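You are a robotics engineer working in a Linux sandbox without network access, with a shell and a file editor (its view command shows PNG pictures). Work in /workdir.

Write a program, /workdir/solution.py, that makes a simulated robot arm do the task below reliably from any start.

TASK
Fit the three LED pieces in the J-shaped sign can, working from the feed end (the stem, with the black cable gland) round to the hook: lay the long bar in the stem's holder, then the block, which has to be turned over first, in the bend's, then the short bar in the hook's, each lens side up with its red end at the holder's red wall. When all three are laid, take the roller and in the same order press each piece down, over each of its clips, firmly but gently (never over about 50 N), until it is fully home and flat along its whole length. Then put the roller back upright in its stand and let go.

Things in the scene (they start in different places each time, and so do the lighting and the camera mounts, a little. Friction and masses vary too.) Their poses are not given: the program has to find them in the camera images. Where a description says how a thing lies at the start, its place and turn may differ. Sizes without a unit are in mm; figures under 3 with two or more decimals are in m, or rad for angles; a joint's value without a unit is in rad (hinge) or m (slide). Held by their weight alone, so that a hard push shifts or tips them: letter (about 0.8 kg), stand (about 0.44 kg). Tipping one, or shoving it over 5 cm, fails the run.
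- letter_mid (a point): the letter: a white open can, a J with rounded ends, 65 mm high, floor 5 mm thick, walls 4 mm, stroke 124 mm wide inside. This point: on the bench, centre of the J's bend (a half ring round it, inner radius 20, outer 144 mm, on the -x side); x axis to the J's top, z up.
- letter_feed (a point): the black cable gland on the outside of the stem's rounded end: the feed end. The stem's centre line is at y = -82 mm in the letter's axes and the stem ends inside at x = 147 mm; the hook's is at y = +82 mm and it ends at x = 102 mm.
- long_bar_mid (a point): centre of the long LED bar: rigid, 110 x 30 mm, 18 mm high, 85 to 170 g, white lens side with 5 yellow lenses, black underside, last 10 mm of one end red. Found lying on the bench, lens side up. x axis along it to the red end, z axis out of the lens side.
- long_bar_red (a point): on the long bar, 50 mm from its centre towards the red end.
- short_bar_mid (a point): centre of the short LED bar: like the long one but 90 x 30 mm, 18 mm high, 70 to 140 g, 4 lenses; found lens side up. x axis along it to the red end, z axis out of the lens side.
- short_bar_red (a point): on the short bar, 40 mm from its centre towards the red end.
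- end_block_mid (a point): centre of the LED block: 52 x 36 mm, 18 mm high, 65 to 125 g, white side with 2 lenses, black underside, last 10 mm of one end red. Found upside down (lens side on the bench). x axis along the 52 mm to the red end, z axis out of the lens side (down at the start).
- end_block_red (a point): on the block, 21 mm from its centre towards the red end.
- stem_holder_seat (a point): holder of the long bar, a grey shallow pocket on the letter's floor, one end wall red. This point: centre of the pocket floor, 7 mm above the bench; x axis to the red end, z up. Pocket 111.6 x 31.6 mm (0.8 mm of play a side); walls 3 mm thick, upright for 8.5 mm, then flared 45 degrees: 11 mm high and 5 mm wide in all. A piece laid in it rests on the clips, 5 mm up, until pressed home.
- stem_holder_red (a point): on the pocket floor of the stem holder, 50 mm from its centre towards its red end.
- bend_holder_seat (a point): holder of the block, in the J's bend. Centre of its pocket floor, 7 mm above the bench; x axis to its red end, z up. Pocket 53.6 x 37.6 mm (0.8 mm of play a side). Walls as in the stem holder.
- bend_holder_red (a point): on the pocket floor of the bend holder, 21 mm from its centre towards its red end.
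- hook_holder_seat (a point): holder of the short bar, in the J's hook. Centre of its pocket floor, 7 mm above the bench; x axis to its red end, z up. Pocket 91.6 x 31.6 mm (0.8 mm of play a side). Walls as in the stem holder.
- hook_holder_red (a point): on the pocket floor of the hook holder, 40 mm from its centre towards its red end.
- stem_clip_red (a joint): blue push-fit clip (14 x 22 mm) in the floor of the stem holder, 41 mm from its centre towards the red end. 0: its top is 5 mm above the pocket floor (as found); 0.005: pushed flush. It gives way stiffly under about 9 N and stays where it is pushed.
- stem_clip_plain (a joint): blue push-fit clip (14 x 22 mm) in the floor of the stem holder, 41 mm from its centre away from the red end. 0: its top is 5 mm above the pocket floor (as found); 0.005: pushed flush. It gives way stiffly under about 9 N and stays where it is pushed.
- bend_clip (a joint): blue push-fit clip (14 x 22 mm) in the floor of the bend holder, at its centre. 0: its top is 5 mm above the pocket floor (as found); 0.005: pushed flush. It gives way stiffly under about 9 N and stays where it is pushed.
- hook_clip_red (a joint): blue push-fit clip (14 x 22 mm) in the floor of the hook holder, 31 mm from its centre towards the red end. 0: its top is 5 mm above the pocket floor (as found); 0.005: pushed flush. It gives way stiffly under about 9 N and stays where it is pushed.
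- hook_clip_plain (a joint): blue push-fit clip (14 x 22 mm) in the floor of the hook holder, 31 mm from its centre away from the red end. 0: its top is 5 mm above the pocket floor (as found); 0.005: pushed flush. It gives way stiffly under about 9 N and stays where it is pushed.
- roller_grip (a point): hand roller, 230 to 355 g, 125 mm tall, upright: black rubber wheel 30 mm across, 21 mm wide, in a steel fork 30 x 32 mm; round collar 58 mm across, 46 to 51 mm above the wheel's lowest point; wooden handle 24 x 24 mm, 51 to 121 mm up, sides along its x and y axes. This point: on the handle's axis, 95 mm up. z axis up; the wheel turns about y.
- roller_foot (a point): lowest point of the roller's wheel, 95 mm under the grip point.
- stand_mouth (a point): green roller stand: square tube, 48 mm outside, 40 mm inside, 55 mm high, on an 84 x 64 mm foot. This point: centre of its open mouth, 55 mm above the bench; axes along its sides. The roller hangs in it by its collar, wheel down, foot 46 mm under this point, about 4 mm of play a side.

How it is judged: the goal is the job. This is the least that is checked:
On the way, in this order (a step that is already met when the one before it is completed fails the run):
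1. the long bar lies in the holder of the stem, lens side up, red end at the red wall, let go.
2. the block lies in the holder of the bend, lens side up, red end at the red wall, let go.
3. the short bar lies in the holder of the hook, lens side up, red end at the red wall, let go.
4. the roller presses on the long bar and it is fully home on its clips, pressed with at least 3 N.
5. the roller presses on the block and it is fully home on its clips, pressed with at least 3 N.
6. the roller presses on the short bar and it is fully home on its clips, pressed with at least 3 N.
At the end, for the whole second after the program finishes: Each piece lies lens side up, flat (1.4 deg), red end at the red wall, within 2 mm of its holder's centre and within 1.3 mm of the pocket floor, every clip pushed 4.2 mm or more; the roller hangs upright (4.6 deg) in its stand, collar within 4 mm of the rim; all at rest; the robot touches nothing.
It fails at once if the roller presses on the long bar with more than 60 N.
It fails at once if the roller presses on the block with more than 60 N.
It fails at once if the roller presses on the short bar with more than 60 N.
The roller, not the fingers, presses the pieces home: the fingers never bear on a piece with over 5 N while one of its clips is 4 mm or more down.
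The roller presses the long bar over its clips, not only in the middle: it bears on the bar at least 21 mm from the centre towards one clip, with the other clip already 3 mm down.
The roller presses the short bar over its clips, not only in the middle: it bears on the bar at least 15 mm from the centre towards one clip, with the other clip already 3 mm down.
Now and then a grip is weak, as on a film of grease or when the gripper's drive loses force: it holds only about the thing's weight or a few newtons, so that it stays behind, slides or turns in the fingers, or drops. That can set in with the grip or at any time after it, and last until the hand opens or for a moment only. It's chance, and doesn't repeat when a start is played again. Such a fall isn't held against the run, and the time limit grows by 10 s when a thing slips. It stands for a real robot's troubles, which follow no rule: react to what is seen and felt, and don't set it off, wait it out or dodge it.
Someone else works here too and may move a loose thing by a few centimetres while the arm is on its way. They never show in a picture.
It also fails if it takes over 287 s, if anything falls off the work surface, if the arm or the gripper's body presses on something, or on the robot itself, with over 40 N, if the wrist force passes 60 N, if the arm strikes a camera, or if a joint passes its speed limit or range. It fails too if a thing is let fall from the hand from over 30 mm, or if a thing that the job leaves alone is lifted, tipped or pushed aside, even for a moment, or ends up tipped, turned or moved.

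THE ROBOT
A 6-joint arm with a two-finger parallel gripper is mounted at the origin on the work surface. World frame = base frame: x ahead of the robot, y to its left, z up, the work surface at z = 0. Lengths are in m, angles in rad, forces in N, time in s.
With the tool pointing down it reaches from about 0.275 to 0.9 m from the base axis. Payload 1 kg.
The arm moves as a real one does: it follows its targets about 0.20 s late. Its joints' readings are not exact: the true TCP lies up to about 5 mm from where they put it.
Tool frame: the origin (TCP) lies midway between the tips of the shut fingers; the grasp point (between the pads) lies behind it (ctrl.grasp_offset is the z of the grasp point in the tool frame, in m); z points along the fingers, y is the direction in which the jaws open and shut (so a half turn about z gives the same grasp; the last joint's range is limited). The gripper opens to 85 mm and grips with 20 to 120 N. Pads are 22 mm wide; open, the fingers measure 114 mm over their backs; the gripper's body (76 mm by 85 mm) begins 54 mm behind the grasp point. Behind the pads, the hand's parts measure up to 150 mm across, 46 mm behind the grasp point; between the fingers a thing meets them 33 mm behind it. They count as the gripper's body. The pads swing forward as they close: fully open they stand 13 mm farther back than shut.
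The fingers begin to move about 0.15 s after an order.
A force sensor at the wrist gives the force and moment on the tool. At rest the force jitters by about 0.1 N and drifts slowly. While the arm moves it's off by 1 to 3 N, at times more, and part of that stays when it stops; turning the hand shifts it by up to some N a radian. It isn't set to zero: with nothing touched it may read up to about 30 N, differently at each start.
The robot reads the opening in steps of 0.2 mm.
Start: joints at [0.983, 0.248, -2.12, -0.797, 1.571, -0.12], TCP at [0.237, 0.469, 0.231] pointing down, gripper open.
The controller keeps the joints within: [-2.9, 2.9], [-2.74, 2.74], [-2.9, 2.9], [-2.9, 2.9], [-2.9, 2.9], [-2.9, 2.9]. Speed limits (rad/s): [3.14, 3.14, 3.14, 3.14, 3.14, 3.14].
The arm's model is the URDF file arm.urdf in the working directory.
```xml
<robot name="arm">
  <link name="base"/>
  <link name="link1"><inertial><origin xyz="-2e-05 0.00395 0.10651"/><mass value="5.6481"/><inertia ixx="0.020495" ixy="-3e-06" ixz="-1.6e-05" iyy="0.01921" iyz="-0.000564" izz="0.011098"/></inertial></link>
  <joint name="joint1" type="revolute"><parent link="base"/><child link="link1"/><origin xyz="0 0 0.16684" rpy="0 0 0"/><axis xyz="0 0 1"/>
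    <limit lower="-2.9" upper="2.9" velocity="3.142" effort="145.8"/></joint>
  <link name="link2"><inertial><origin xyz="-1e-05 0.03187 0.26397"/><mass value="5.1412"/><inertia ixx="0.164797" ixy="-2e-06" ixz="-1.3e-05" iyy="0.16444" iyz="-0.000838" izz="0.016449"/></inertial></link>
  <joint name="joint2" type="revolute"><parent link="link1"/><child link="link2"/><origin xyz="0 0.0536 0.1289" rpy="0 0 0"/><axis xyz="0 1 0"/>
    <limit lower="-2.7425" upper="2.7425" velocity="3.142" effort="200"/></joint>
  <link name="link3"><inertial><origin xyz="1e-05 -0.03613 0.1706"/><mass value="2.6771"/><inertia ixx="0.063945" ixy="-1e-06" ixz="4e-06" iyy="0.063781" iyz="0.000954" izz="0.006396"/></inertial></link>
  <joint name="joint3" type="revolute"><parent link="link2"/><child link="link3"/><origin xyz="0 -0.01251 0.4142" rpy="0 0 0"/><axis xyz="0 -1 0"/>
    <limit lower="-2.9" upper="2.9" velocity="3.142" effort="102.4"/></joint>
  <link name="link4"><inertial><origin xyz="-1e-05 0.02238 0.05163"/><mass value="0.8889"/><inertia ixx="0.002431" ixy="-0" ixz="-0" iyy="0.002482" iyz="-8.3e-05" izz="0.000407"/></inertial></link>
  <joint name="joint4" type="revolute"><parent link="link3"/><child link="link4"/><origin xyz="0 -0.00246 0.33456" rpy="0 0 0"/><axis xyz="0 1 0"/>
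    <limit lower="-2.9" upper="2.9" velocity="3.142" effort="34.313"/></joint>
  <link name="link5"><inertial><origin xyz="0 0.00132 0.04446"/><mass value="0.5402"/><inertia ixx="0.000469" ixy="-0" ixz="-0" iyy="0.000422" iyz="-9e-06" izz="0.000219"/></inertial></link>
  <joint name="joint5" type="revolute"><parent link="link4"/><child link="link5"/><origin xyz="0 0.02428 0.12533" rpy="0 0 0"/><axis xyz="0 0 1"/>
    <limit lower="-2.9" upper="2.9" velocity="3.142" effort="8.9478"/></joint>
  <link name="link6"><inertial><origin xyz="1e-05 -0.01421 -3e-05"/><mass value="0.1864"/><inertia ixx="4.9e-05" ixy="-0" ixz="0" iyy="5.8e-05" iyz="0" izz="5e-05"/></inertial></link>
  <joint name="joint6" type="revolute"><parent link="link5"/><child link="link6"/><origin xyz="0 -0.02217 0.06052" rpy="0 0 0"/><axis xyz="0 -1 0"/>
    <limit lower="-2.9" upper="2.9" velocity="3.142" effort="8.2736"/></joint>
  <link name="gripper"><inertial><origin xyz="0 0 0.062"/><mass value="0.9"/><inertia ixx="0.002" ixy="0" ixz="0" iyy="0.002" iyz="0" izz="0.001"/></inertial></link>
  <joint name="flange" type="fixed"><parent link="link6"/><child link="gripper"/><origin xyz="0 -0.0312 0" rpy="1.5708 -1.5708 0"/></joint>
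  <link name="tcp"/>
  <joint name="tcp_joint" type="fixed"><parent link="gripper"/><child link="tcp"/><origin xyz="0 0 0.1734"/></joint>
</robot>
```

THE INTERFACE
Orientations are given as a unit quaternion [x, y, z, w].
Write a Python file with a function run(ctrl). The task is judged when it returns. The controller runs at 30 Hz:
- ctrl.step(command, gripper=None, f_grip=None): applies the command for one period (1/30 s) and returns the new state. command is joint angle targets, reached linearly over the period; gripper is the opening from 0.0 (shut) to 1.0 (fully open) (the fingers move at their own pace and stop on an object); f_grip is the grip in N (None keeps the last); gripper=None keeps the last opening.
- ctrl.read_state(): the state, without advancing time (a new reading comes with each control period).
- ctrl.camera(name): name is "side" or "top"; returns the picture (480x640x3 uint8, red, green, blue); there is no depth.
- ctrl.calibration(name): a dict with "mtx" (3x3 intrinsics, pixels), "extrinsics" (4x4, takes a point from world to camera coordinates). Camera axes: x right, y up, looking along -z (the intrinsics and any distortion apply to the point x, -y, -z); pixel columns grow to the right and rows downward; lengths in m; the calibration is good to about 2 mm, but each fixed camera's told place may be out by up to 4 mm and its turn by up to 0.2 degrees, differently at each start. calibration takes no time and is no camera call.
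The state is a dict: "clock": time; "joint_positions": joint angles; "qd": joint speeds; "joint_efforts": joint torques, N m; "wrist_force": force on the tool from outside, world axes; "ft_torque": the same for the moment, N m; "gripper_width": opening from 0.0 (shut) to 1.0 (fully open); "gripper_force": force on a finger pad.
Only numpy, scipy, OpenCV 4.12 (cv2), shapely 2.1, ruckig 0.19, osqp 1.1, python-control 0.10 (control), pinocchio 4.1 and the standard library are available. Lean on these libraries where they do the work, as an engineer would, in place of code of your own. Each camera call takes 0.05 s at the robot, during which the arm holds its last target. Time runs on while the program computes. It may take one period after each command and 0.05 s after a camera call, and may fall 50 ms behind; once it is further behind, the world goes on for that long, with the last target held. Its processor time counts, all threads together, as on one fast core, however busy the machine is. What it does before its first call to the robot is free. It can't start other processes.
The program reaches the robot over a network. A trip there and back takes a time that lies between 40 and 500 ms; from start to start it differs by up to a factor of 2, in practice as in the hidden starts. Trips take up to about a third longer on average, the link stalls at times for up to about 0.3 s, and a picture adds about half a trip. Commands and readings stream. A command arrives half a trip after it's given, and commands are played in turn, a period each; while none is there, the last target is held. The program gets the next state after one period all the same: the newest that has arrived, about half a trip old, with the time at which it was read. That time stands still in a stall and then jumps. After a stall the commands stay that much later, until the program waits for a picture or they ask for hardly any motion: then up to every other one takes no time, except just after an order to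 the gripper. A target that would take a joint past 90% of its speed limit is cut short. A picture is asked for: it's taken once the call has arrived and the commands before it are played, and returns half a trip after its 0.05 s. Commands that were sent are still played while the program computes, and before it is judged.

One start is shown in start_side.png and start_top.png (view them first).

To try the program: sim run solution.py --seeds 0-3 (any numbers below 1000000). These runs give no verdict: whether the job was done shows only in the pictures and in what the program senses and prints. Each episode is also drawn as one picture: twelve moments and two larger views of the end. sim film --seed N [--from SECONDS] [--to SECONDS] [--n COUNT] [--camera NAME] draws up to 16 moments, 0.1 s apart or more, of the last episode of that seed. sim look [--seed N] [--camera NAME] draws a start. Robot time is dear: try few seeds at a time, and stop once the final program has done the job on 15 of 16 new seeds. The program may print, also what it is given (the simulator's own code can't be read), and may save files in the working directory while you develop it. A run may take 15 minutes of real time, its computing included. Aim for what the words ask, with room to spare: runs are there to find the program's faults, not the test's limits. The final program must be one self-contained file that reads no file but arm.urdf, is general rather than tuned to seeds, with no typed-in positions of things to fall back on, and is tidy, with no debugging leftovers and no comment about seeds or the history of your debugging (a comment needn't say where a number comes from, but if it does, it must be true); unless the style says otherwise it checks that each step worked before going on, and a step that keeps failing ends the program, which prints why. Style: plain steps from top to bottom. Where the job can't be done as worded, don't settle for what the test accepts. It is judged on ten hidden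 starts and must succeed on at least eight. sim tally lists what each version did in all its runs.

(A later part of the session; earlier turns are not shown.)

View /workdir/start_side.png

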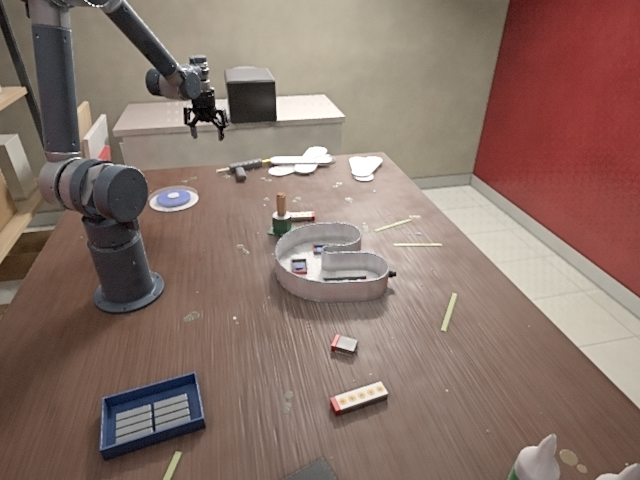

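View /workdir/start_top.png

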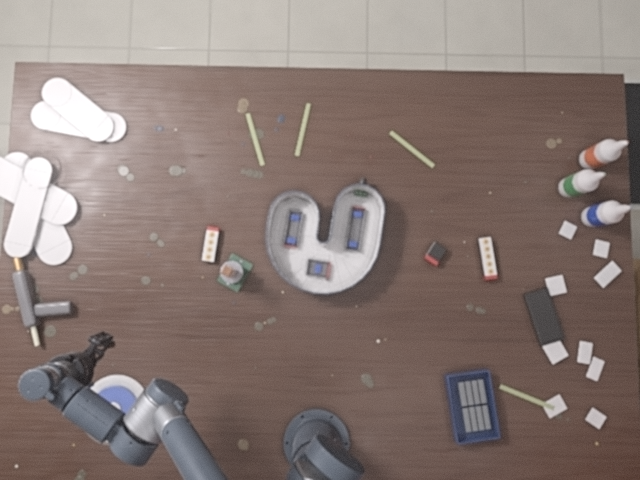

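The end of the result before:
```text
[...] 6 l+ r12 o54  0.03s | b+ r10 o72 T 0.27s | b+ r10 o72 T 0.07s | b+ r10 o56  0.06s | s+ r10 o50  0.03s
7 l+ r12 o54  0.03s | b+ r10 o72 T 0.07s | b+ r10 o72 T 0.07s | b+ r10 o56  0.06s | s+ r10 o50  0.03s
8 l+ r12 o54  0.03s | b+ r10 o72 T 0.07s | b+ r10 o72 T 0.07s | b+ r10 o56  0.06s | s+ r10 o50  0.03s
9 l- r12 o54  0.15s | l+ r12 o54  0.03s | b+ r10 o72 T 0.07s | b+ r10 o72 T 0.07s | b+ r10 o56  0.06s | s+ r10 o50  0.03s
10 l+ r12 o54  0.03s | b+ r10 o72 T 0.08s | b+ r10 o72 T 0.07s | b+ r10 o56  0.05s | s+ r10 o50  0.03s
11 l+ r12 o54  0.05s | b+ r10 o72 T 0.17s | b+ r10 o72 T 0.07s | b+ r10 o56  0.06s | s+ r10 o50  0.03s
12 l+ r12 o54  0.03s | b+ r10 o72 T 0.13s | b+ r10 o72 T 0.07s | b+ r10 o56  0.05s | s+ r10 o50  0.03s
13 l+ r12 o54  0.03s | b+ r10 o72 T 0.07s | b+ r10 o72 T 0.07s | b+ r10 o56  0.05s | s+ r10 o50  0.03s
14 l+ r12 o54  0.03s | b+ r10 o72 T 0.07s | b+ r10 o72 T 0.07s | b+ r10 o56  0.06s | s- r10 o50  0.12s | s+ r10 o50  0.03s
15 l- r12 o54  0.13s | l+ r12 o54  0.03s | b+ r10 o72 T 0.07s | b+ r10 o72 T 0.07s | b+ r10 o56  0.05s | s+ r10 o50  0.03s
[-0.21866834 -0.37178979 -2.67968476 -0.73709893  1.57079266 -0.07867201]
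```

```bash
cd /workdir; sim run dev.py --seeds 0; cat runs/*/log.txt
```

```text
seed 0: ran (249.66 s, 4.76 s of it while the program computed)
  peaks (forces smoothed over 0.04 s; joint_speed as a share of its limit): {'wrist_N': 17.09, 'joint_speed': 0.68}
  printed:
    tag 09108
    37.5 The long bar lies in its holder.
    103.0 The block lies in its holder.
    124.6 Laying the short bar: it could not be brought into its holder, so it was put down.
    148.4 Laying the short bar: it could not be brought into its holder, so it was put down.
    173.8 Laying the short bar: it could not be brought into its holder, so it was put down.
    198.2 Laying the short bar: it could not be brought into its holder, so it was put down.
    227.8 The short bar lies in its holder.
    243.4 Pressing: a pose is out of the arm's reach.
    245.1 Pressing: the roller is not to be seen in its stand.
    246.5 Pressing: the roller is not to be seen in its stand.
    247.9 Pressing: the roller is not to be seen in its stand.
    247.9 Stopped: the long bar could not be pressed home.
seed 0 drawn, picture: /workdir/pics/film_20_0.png
1 run
   0.0 letter True [502.6  94.3] -16.74
   0.0 in holder long bar [[-15.7, -0.2, -20.2, 6.2, -13.8], [-0.0, 0.0, 0.0, -0.9, -0.9]]
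   0.0 stand [329988, 329985, 329935, 329822] 261206 [ 391.2 -225.2] -4.2
   0.0 piece long bar [3175923, 2663883, 2347978] [508.9 321.5   9. ] [0. 0. 1.] 10.6
   0.0 piece block [213243, 129691, 131340] [ 552.6 -404.8    9. ] [ 0.  0. -1.] -142.5
   0.0 piece short bar [2494910, 2078137, 1828161] [501.5 423.7   9. ] [0. 0. 1.] -62.7
   0.0 grip long bar True room 12.0 open 54 [ 0. -0. -1.] [ 0.46  0.89 -1.98 -1.29  1.57  0.27]
   3.4 side check (20, 20) 0.93
   8.0   contact z -3.78 F 3.6 [  7.1  10.7 -19. ]
   8.0   dz 0.09 at [0.509 0.321]
   9.0   grip width 28.5 force 42.8
  14.1   show [3, 3] [0. 0. 0. 0. 0. 0.] [-1.5  6.   0. ]
  14.1   fit [ 5.3 -5.9 -1.5  0.8  1.3  8.2] res [-0.05 -0.15 -0.05  0.61  0.1   0.16 -0.1  -0.11 -0.13  0.22  0.27 -0.74]
  14.1   offset [ 5.3 -5.9  0.1] sd [4.5 1. ] twist -0.0015
  15.9 side check (20, 20) 0.67
  21.1   contact z 23.80 F 4.3 [  7.3   9.4 -19.8]
  21.1   feel 0 0 2.45
  24.7   contact z 24.28 F 4.2 [  6.3  11.4 -20. ]
  24.7   feel 1 0 2.93
  29.0   contact z 23.95 F 4.1 [  8.    9.9 -20.1]
  29.0   feel -1 0 2.61
  34.2   contact z 20.46 F 4.2 [  8.6  14.4 -19.9]
  34.2   feel 0 1 -0.89
  37.5 letter True [502.8  93.9] -16.52
  37.5 in holder long bar [[-1.1, -0.4, -0.5, -0.2, 0.1], [-1.1, -1.1, -0.9, -1.0, -0.7]]
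  37.5 ## The long bar lies in its holder.
  37.5 letter True [503.1  94. ] -16.67
  37.5 in holder block [[1.0, -20.0], [-0.1, -0.1]]
  37.5 stand [273853, 273851, 273560, 273554] 236705 [ 391.2 -225.3] -4.4
  37.5 piece block [198323, 127584, 121824] [ 552.5 -405.     9. ] [ 0.  0. -1.] -142.4
  37.5 piece short bar [2442852, 2036925, 1793786] [501.5 423.7   9. ] [0. 0. 1.] -62.7
  37.5 grip block True room 11.7 open 75 [-0.43  0.56 -0.71] [-0.76  1.27 -0.66  0.42  1.68  0.11]
  41.2 side check (20, 20) 0.69
  46.5   contact z -0.50 F 3.7 [  7.5  10.9 -20.5]
  46.5   dz -1.43 at [ 0.553 -0.405]
  47.5   grip width 50.5 force 44.3
  51.8   contact z 28.44 F 3.0 [  5.2   9.5 -18.7]
  51.8   put down, expected 13.5
  55.5 letter True [503.1  94. ] -16.64
  55.5 in holder block [[1.3, -19.7], [-0.2, -0.2]]
  55.5 stand [364468, 364482, 364337, 364198] 298940 [ 391.1 -225.1] -4.5
  55.5 piece block [773150, 656580, 426327] [ 526.6 -397.4   18. ] [ 0. -1.  0.] 127.5
  55.5 piece short bar [2446024, 2039525, 1796092] [501.5 423.7   9. ] [0. 0. 1.] -62.7
  55.5 grip block True room 11.7 open 75 [ 0.56  0.43 -0.71] [-0.99  1.04 -1.8  -1.2   2.35  1.47]
  58.4 side check (20, 21) 0.71
  65.5   contact z 0.82 F 5.2 [  1.6  10.6 -19. ]
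  65.5   dz -1.64 at [ 0.527 -0.397]
  66.5   grip width 50.6 force 48.5
  73.5   contact z 7.68 F 2.5 [  5.1   9.9 -19.1]
  73.5   put down, expected 10.5
  77.3 letter True [503.1  94. ] -16.63
  77.3 in holder block [[1.1, -19.9], [-0.2, -0.2]]
  77.3 stand [364694, 364690, 364553, 364430] 299319 [ 391.1 -225.1] -4.6
  77.3 piece block [1627002, 1359352, 951102] [ 525.3 -398.7    9. ] [0. 0. 1.] 128.0
  77.3 piece short bar [2447941, 2040740, 1797722] [501.5 423.7   9. ] [0. 0. 1.] -62.7
  77.3 grip block True room 11.7 open 59 [-0. -0. -1.] [-0.75  0.95 -1.75 -1.14  1.57  0.16]
  80.7 side check (20, 20) 0.76
  85.0   contact z -3.21 F 3.3 [  6.5  10.7 -18.9]
  85.0   dz 0.19 at [ 0.525 -0.399]
  86.1   grip width 34.5 force 44.2
  91.6   show [2, 2] [0. 0. 0. 0. 4. 0.] [ 4.5 -6.   0. ]
  91.6   fit [-6.9  1.4  1.4 -0.3  3.2 74. ] res [-0.47 -0.2   0.53 -0.01 -0.37  0.07  0.32  0.17]
  91.6   offset [-1.6 -4.5  0.2] sd [0.4 0.8] twist -0.0001
  93.4 side check (20, 20) 0.87
  99.7   contact z 20.57 F 4.1 [  3.8  15.4 -19.6]
  99.7   feel 0 0 -1.6
 103.0 letter True [503.1  94. ] -16.65
 103.0 in holder block [[-0.6, -0.4], [-0.3, -0.2]]
 103.0 ## The block lies in its holder.
 103.0 letter True [503.1  93.9] -16.66
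 103.0 in holder short bar [[-12.6, 3.7, 10.5, -9.5], [3.7, 4.3, 3.4, 3.4]]
 103.0 stand [232665, 232658, 232525, 232395] 195022 [ 391.2 -225.2] -4.3
 103.0 piece short bar [2439970, 2034375, 1791941] [501.5 423.7   9. ] [0. 0. 1.] -62.7
 103.0 grip short bar True room 10.0 open 50 [ 0.  0. -1.] [ 0.6   0.93 -1.81 -1.17  1.57 -1.45]
 106.3 side check (20, 20) 0.99
 110.9   contact z -3.08 F 4.0 [  2.4  11.1 -18.4]
 110.9   dz 0.23 at [0.501 0.424]
 111.9   grip width 28.5 force 43.3
 117.5   show [3, 2] [0. 0. 0. 0. 4. 0.] [0. 0. 0.]
 117.5   fit [  0.7   0.4   3.7   0.8   1.4 -12.5] res [ 0.35  0.38 -0.58  0.11  0.18  0.8   0.09 -1.17 -0.06 -0.18]
 123.7   contact z 8.04 F 2.7 [  4.3  12.6 -21.1]
 123.7   put down, expected 8.0
 124.6 ## Laying the short bar: it could not be brought into its holder, so it was put down.
 127.3 letter True [503.1  93.9] -16.67
 127.3 in holder short bar [[-12.1, 3.1, 10.5, -9.5], [4.7, 3.8, 3.7, 3.7]]
 127.3 stand [296724, 296722, 296661, 296578] 232814 [ 391.3 -225.2] -4.2
 127.3 piece short bar [2429437, 2023855, 1771149] [489.  428.7   9. ] [0. 0. 1.] -62.9
 127.3 grip short bar True room 10.0 open 50 [ 0.  0. -1.] [ 0.62  0.93 -1.83 -1.18  1.57 -1.43]
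 130.3 side check (20, 20) 0.98
 134.9   contact z -3.15 F 3.7 [  2.6  11.4 -18.5]
 134.9   dz 0.18 at [0.489 0.429]
 135.9   grip width 28.5 force 43.6
 141.3   show [2, 2] [0. 0. 0. 0. 4. 0.] [ 0.  -1.5  0. ]
 141.3   fit [ 0.5  0.1  1.8  0.9  0.9 -8.6] res [ 0.05  0.37 -0.07  0.79  0.26 -1.09 -0.23 -0.12]
 147.6   contact z 8.01 F 3.0 [  4.   12.5 -20.6]
 147.6   put down, expected 8.0
 148.4 ## Laying the short bar: it could not be brought into its holder, so it was put down.
 151.2 letter True [503.1  93.9] -16.65
 151.2 in holder short bar [[-12.6, 3.7, 11.0, -9.0], [3.8, 4.3, 4.4, 4.4]]
 151.2 stand [295935, 295941, 295848, 295782] 232423 [ 391.3 -225.1] -4.3
 151.2 piece short bar [2438243, 2031012, 1777347] [488.9 428.8   9. ] [0. 0. 1.] -62.8
 151.2 grip short bar True room 10.0 open 50 [ 0.  0. -1.] [ 0.62  0.93 -1.83 -1.18  1.57 -1.43]
 154.1 side check (20, 20) 0.98
 159.7   contact z -3.08 F 4.0 [  2.6  11.3 -18.5]
 159.7   dz 0.21 at [0.489 0.429]
 160.7   grip width 28.5 force 43.4
 166.2   show [2, 2] [0. 0. 0. 0. 4. 0.] [ 0.  -1.5  0. ]
 166.2   fit [ 0.6  0.2  3.6  0.9  0.8 -0.7] res [-0.01  0.41 -0.02  0.85  0.09 -1.07 -0.06 -0.24]
 173.0   contact z 8.08 F 3.0 [  3.9  12.7 -20.8]
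 173.0   put down, expected 8.0
 173.8 ## Laying the short bar: it could not be brought into its holder, so it was put down.
 176.6 letter True [503.1  93.9] -16.65
 176.6 in holder short bar [[-12.3, 3.7, 10.8, -9.2], [4.2, 4.5, 4.3, 4.3]]
 176.6 stand [295710, 295710, 295534, 295553] 231826 [ 391.3 -225.1] -4.3
 176.6 piece short bar [2438842, 2031966, 1779023] [488.9 428.8   9. ] [0. 0. 1.] -62.7
 176.6 grip short bar True room 10.0 open 50 [ 0.  0. -1.] [ 0.62  0.93 -1.83 -1.18  1.57 -1.43]
 179.6 side check (20, 20) 0.98
 184.2   contact z -3.15 F 3.5 [  2.3  11.5 -18.9]
 184.2   dz 0.17 at [0.489 0.429]
 185.2   grip width 28.5 force 43.4
 190.8   show [3, 2] [0. 0. 0. 0. 0. 0.] [1.5 3.  0. ]
 190.8   fit [ 0.5 -0.   3.1  1.6  1.  -3.2] res [-0.01  0.16  0.02  0.77 -0.03  0.63  0.23 -1.22 -0.17 -0.39]
 197.4   contact z 8.05 F 2.6 [  3.8  12.7 -21.2]
 197.4   put down, expected 8.0
 198.2 ## Laying the short bar: it could not be brought into its holder, so it was put down.
 201.0 letter True [503.1  93.9] -16.7
 201.0 in holder short bar [[-12.1, 3.8, 10.9, -9.1], [4.3, 4.1, 4.3, 4.3]]
 201.0 stand [295444, 295441, 295362, 295297] 231876 [ 391.3 -225.2] -4.3
 201.0 piece short bar [2429003, 2023733, 1771087] [489.  428.8   9. ] [0. 0. 1.] -62.7
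 201.0 grip short bar True room 10.0 open 50 [ 0.  0. -1.] [ 0.62  0.93 -1.83 -1.18  1.57 -1.43]
 204.0 side check (20, 20) 0.98
 209.4   contact z -3.13 F 3.3 [  3.   12.1 -19.1]
 209.4   dz 0.15 at [0.489 0.429]
 210.4   grip width 28.5 force 43.4
 215.8   show [3, 1] [0. 0. 0. 0. 4. 0.] [0. 0. 0.]
 215.8   fit [  0.1   0.5   1.5   0.8   1.2 -16.8] res [ 0.36  0.08 -0.56 -0.24  0.17  0.48  0.01 -0.32]
 215.8   offset [-1.5 -4.   0.2] sd [0.9 0.4] twist 0.0014
 217.8 side check (20, 20) 0.93
 224.3   contact z 20.34 F 4.2 [  7.1   9.3 -19.4]
 224.3   feel 0 0 -0.81
 227.8 letter True [503.1  93.9] -16.67
 227.8 in holder short bar [[0.0, 0.7, 0.6, 0.6], [-0.3, -0.2, -0.1, -0.3]]
 227.8 ## The short bar lies in its holder.
 229.6 letter True [503.1  94. ] -16.65
 229.6 stand [335227, 335222, 335108, 334955] 285879 [ 391.2 -225.2] -4.5
 231.7 side check (20, 20) 0.99
 236.4   grip width 23.1 force 70.1
 237.8 letter True [503.1  93.9] -16.68
 239.8 side check (4, 19) 0.34
 241.2 letter True [503.1  94. ] -16.68
 241.2 stand [598620, 617289, 575223, 574978] 591696 [275.4 150.3] 0.7
 243.4 side check (20, 20) 0.9
 243.4 ## Pressing: a pose is out of the arm's reach.
 245.1 letter True [503.1  93.9] -16.66
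 245.1 stand [252001, 252003, 251978, 251939] 277412 [ 391.  -225.3] -5.0
 245.1 ## Pressing: the roller is not to be seen in its stand.
 246.5 letter True [503.1  93.9] -16.66
 246.5 stand [255292, 255292, 255255, 255222] 280915 [ 391.  -225.2] -5.1
 246.5 ## Pressing: the roller is not to be seen in its stand.
 247.9 letter True [503.1  93.9] -16.66
 247.9 stand [253950, 253950, 253905, 253899] 279408 [ 391.1 -225.3] -5.0
 247.9 ## Pressing: the roller is not to be seen in its stand.
 247.9 ## Stopped: the long bar could not be pressed home.
```

View /workdir/pics/film_20_0.png

```bash
cd /workdir; cat > showv.py <<'E'
import sys,glob,pickle
from dev import *
d=sys.argv[1]; cam=Camera(pickle.load(open(d+'/cal.pkl','rb'))['top']); P={p.name:p for p in PIECES}
rows=[]
for f in sorted(glob.glob(d+'/*show.pkl'))[:4]:
    s=pickle.load(open(f,'rb')); p=P[s['piece']]; row=[]
    for T,im in zip(s['tools'],s['images']):
        u,v=cam.project((T@s['in_hand'])[:3,3]).astype(int); F=7
        c=cv2.resize(im[v-30:v+30,u-30:u+30,::-1],None,fx=F,fy=F,interpolation=cv2.INTER_CUBIC); c2=c.copy()
        for q in lens_pixels(im.astype('f4')): cv2.circle(c2,tuple(((q-(u-30,v-30)+.5)*F).astype(int).tolist()),2,(0,0,255),-1)
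        row+= [c,c2]
    rows.append(np.hstack(row))
cv2.imwrite('/tmp/a.png',np.vstack(rows))
E
python showv.py runs/09108
python - <<'E'
import glob,numpy as np,cv2
fs=sorted(glob.glob('/workdir/runs/09108/*.npy')); fs=[f for f in fs if 237<float(f.split('/')[-1][:6])<242]; print(fs)
ims=[np.load(f)[:,:,::-1] for f in fs][:6]
while len(ims)<6: ims.append(ims[0]*0)
cv2.imwrite('/tmp/b.png',np.vstack([np.hstack(ims[:3]),np.hstack(ims[3:])]))
E
```

View /tmp/a.png

View /tmp/b.png

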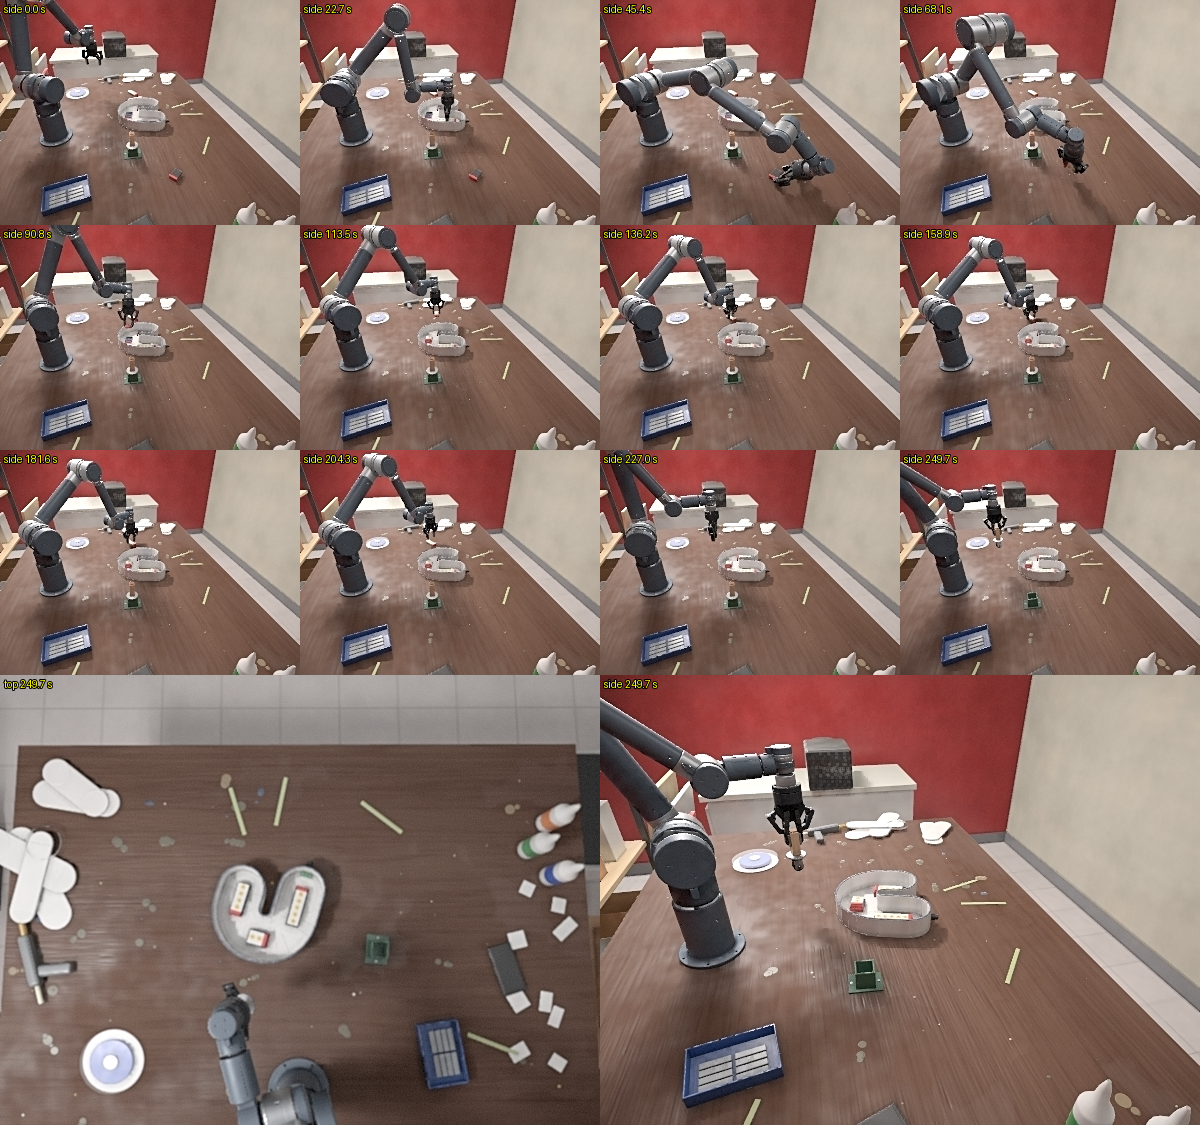

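```text
['/workdir/runs/09108/0237.8_side.npy', '/workdir/runs/09108/0237.8_top.npy', '/workdir/runs/09108/0239.8_side.npy', '/workdir/runs/09108/0241.2_side.npy', '/workdir/runs/09108/0241.2_top.npy']
```

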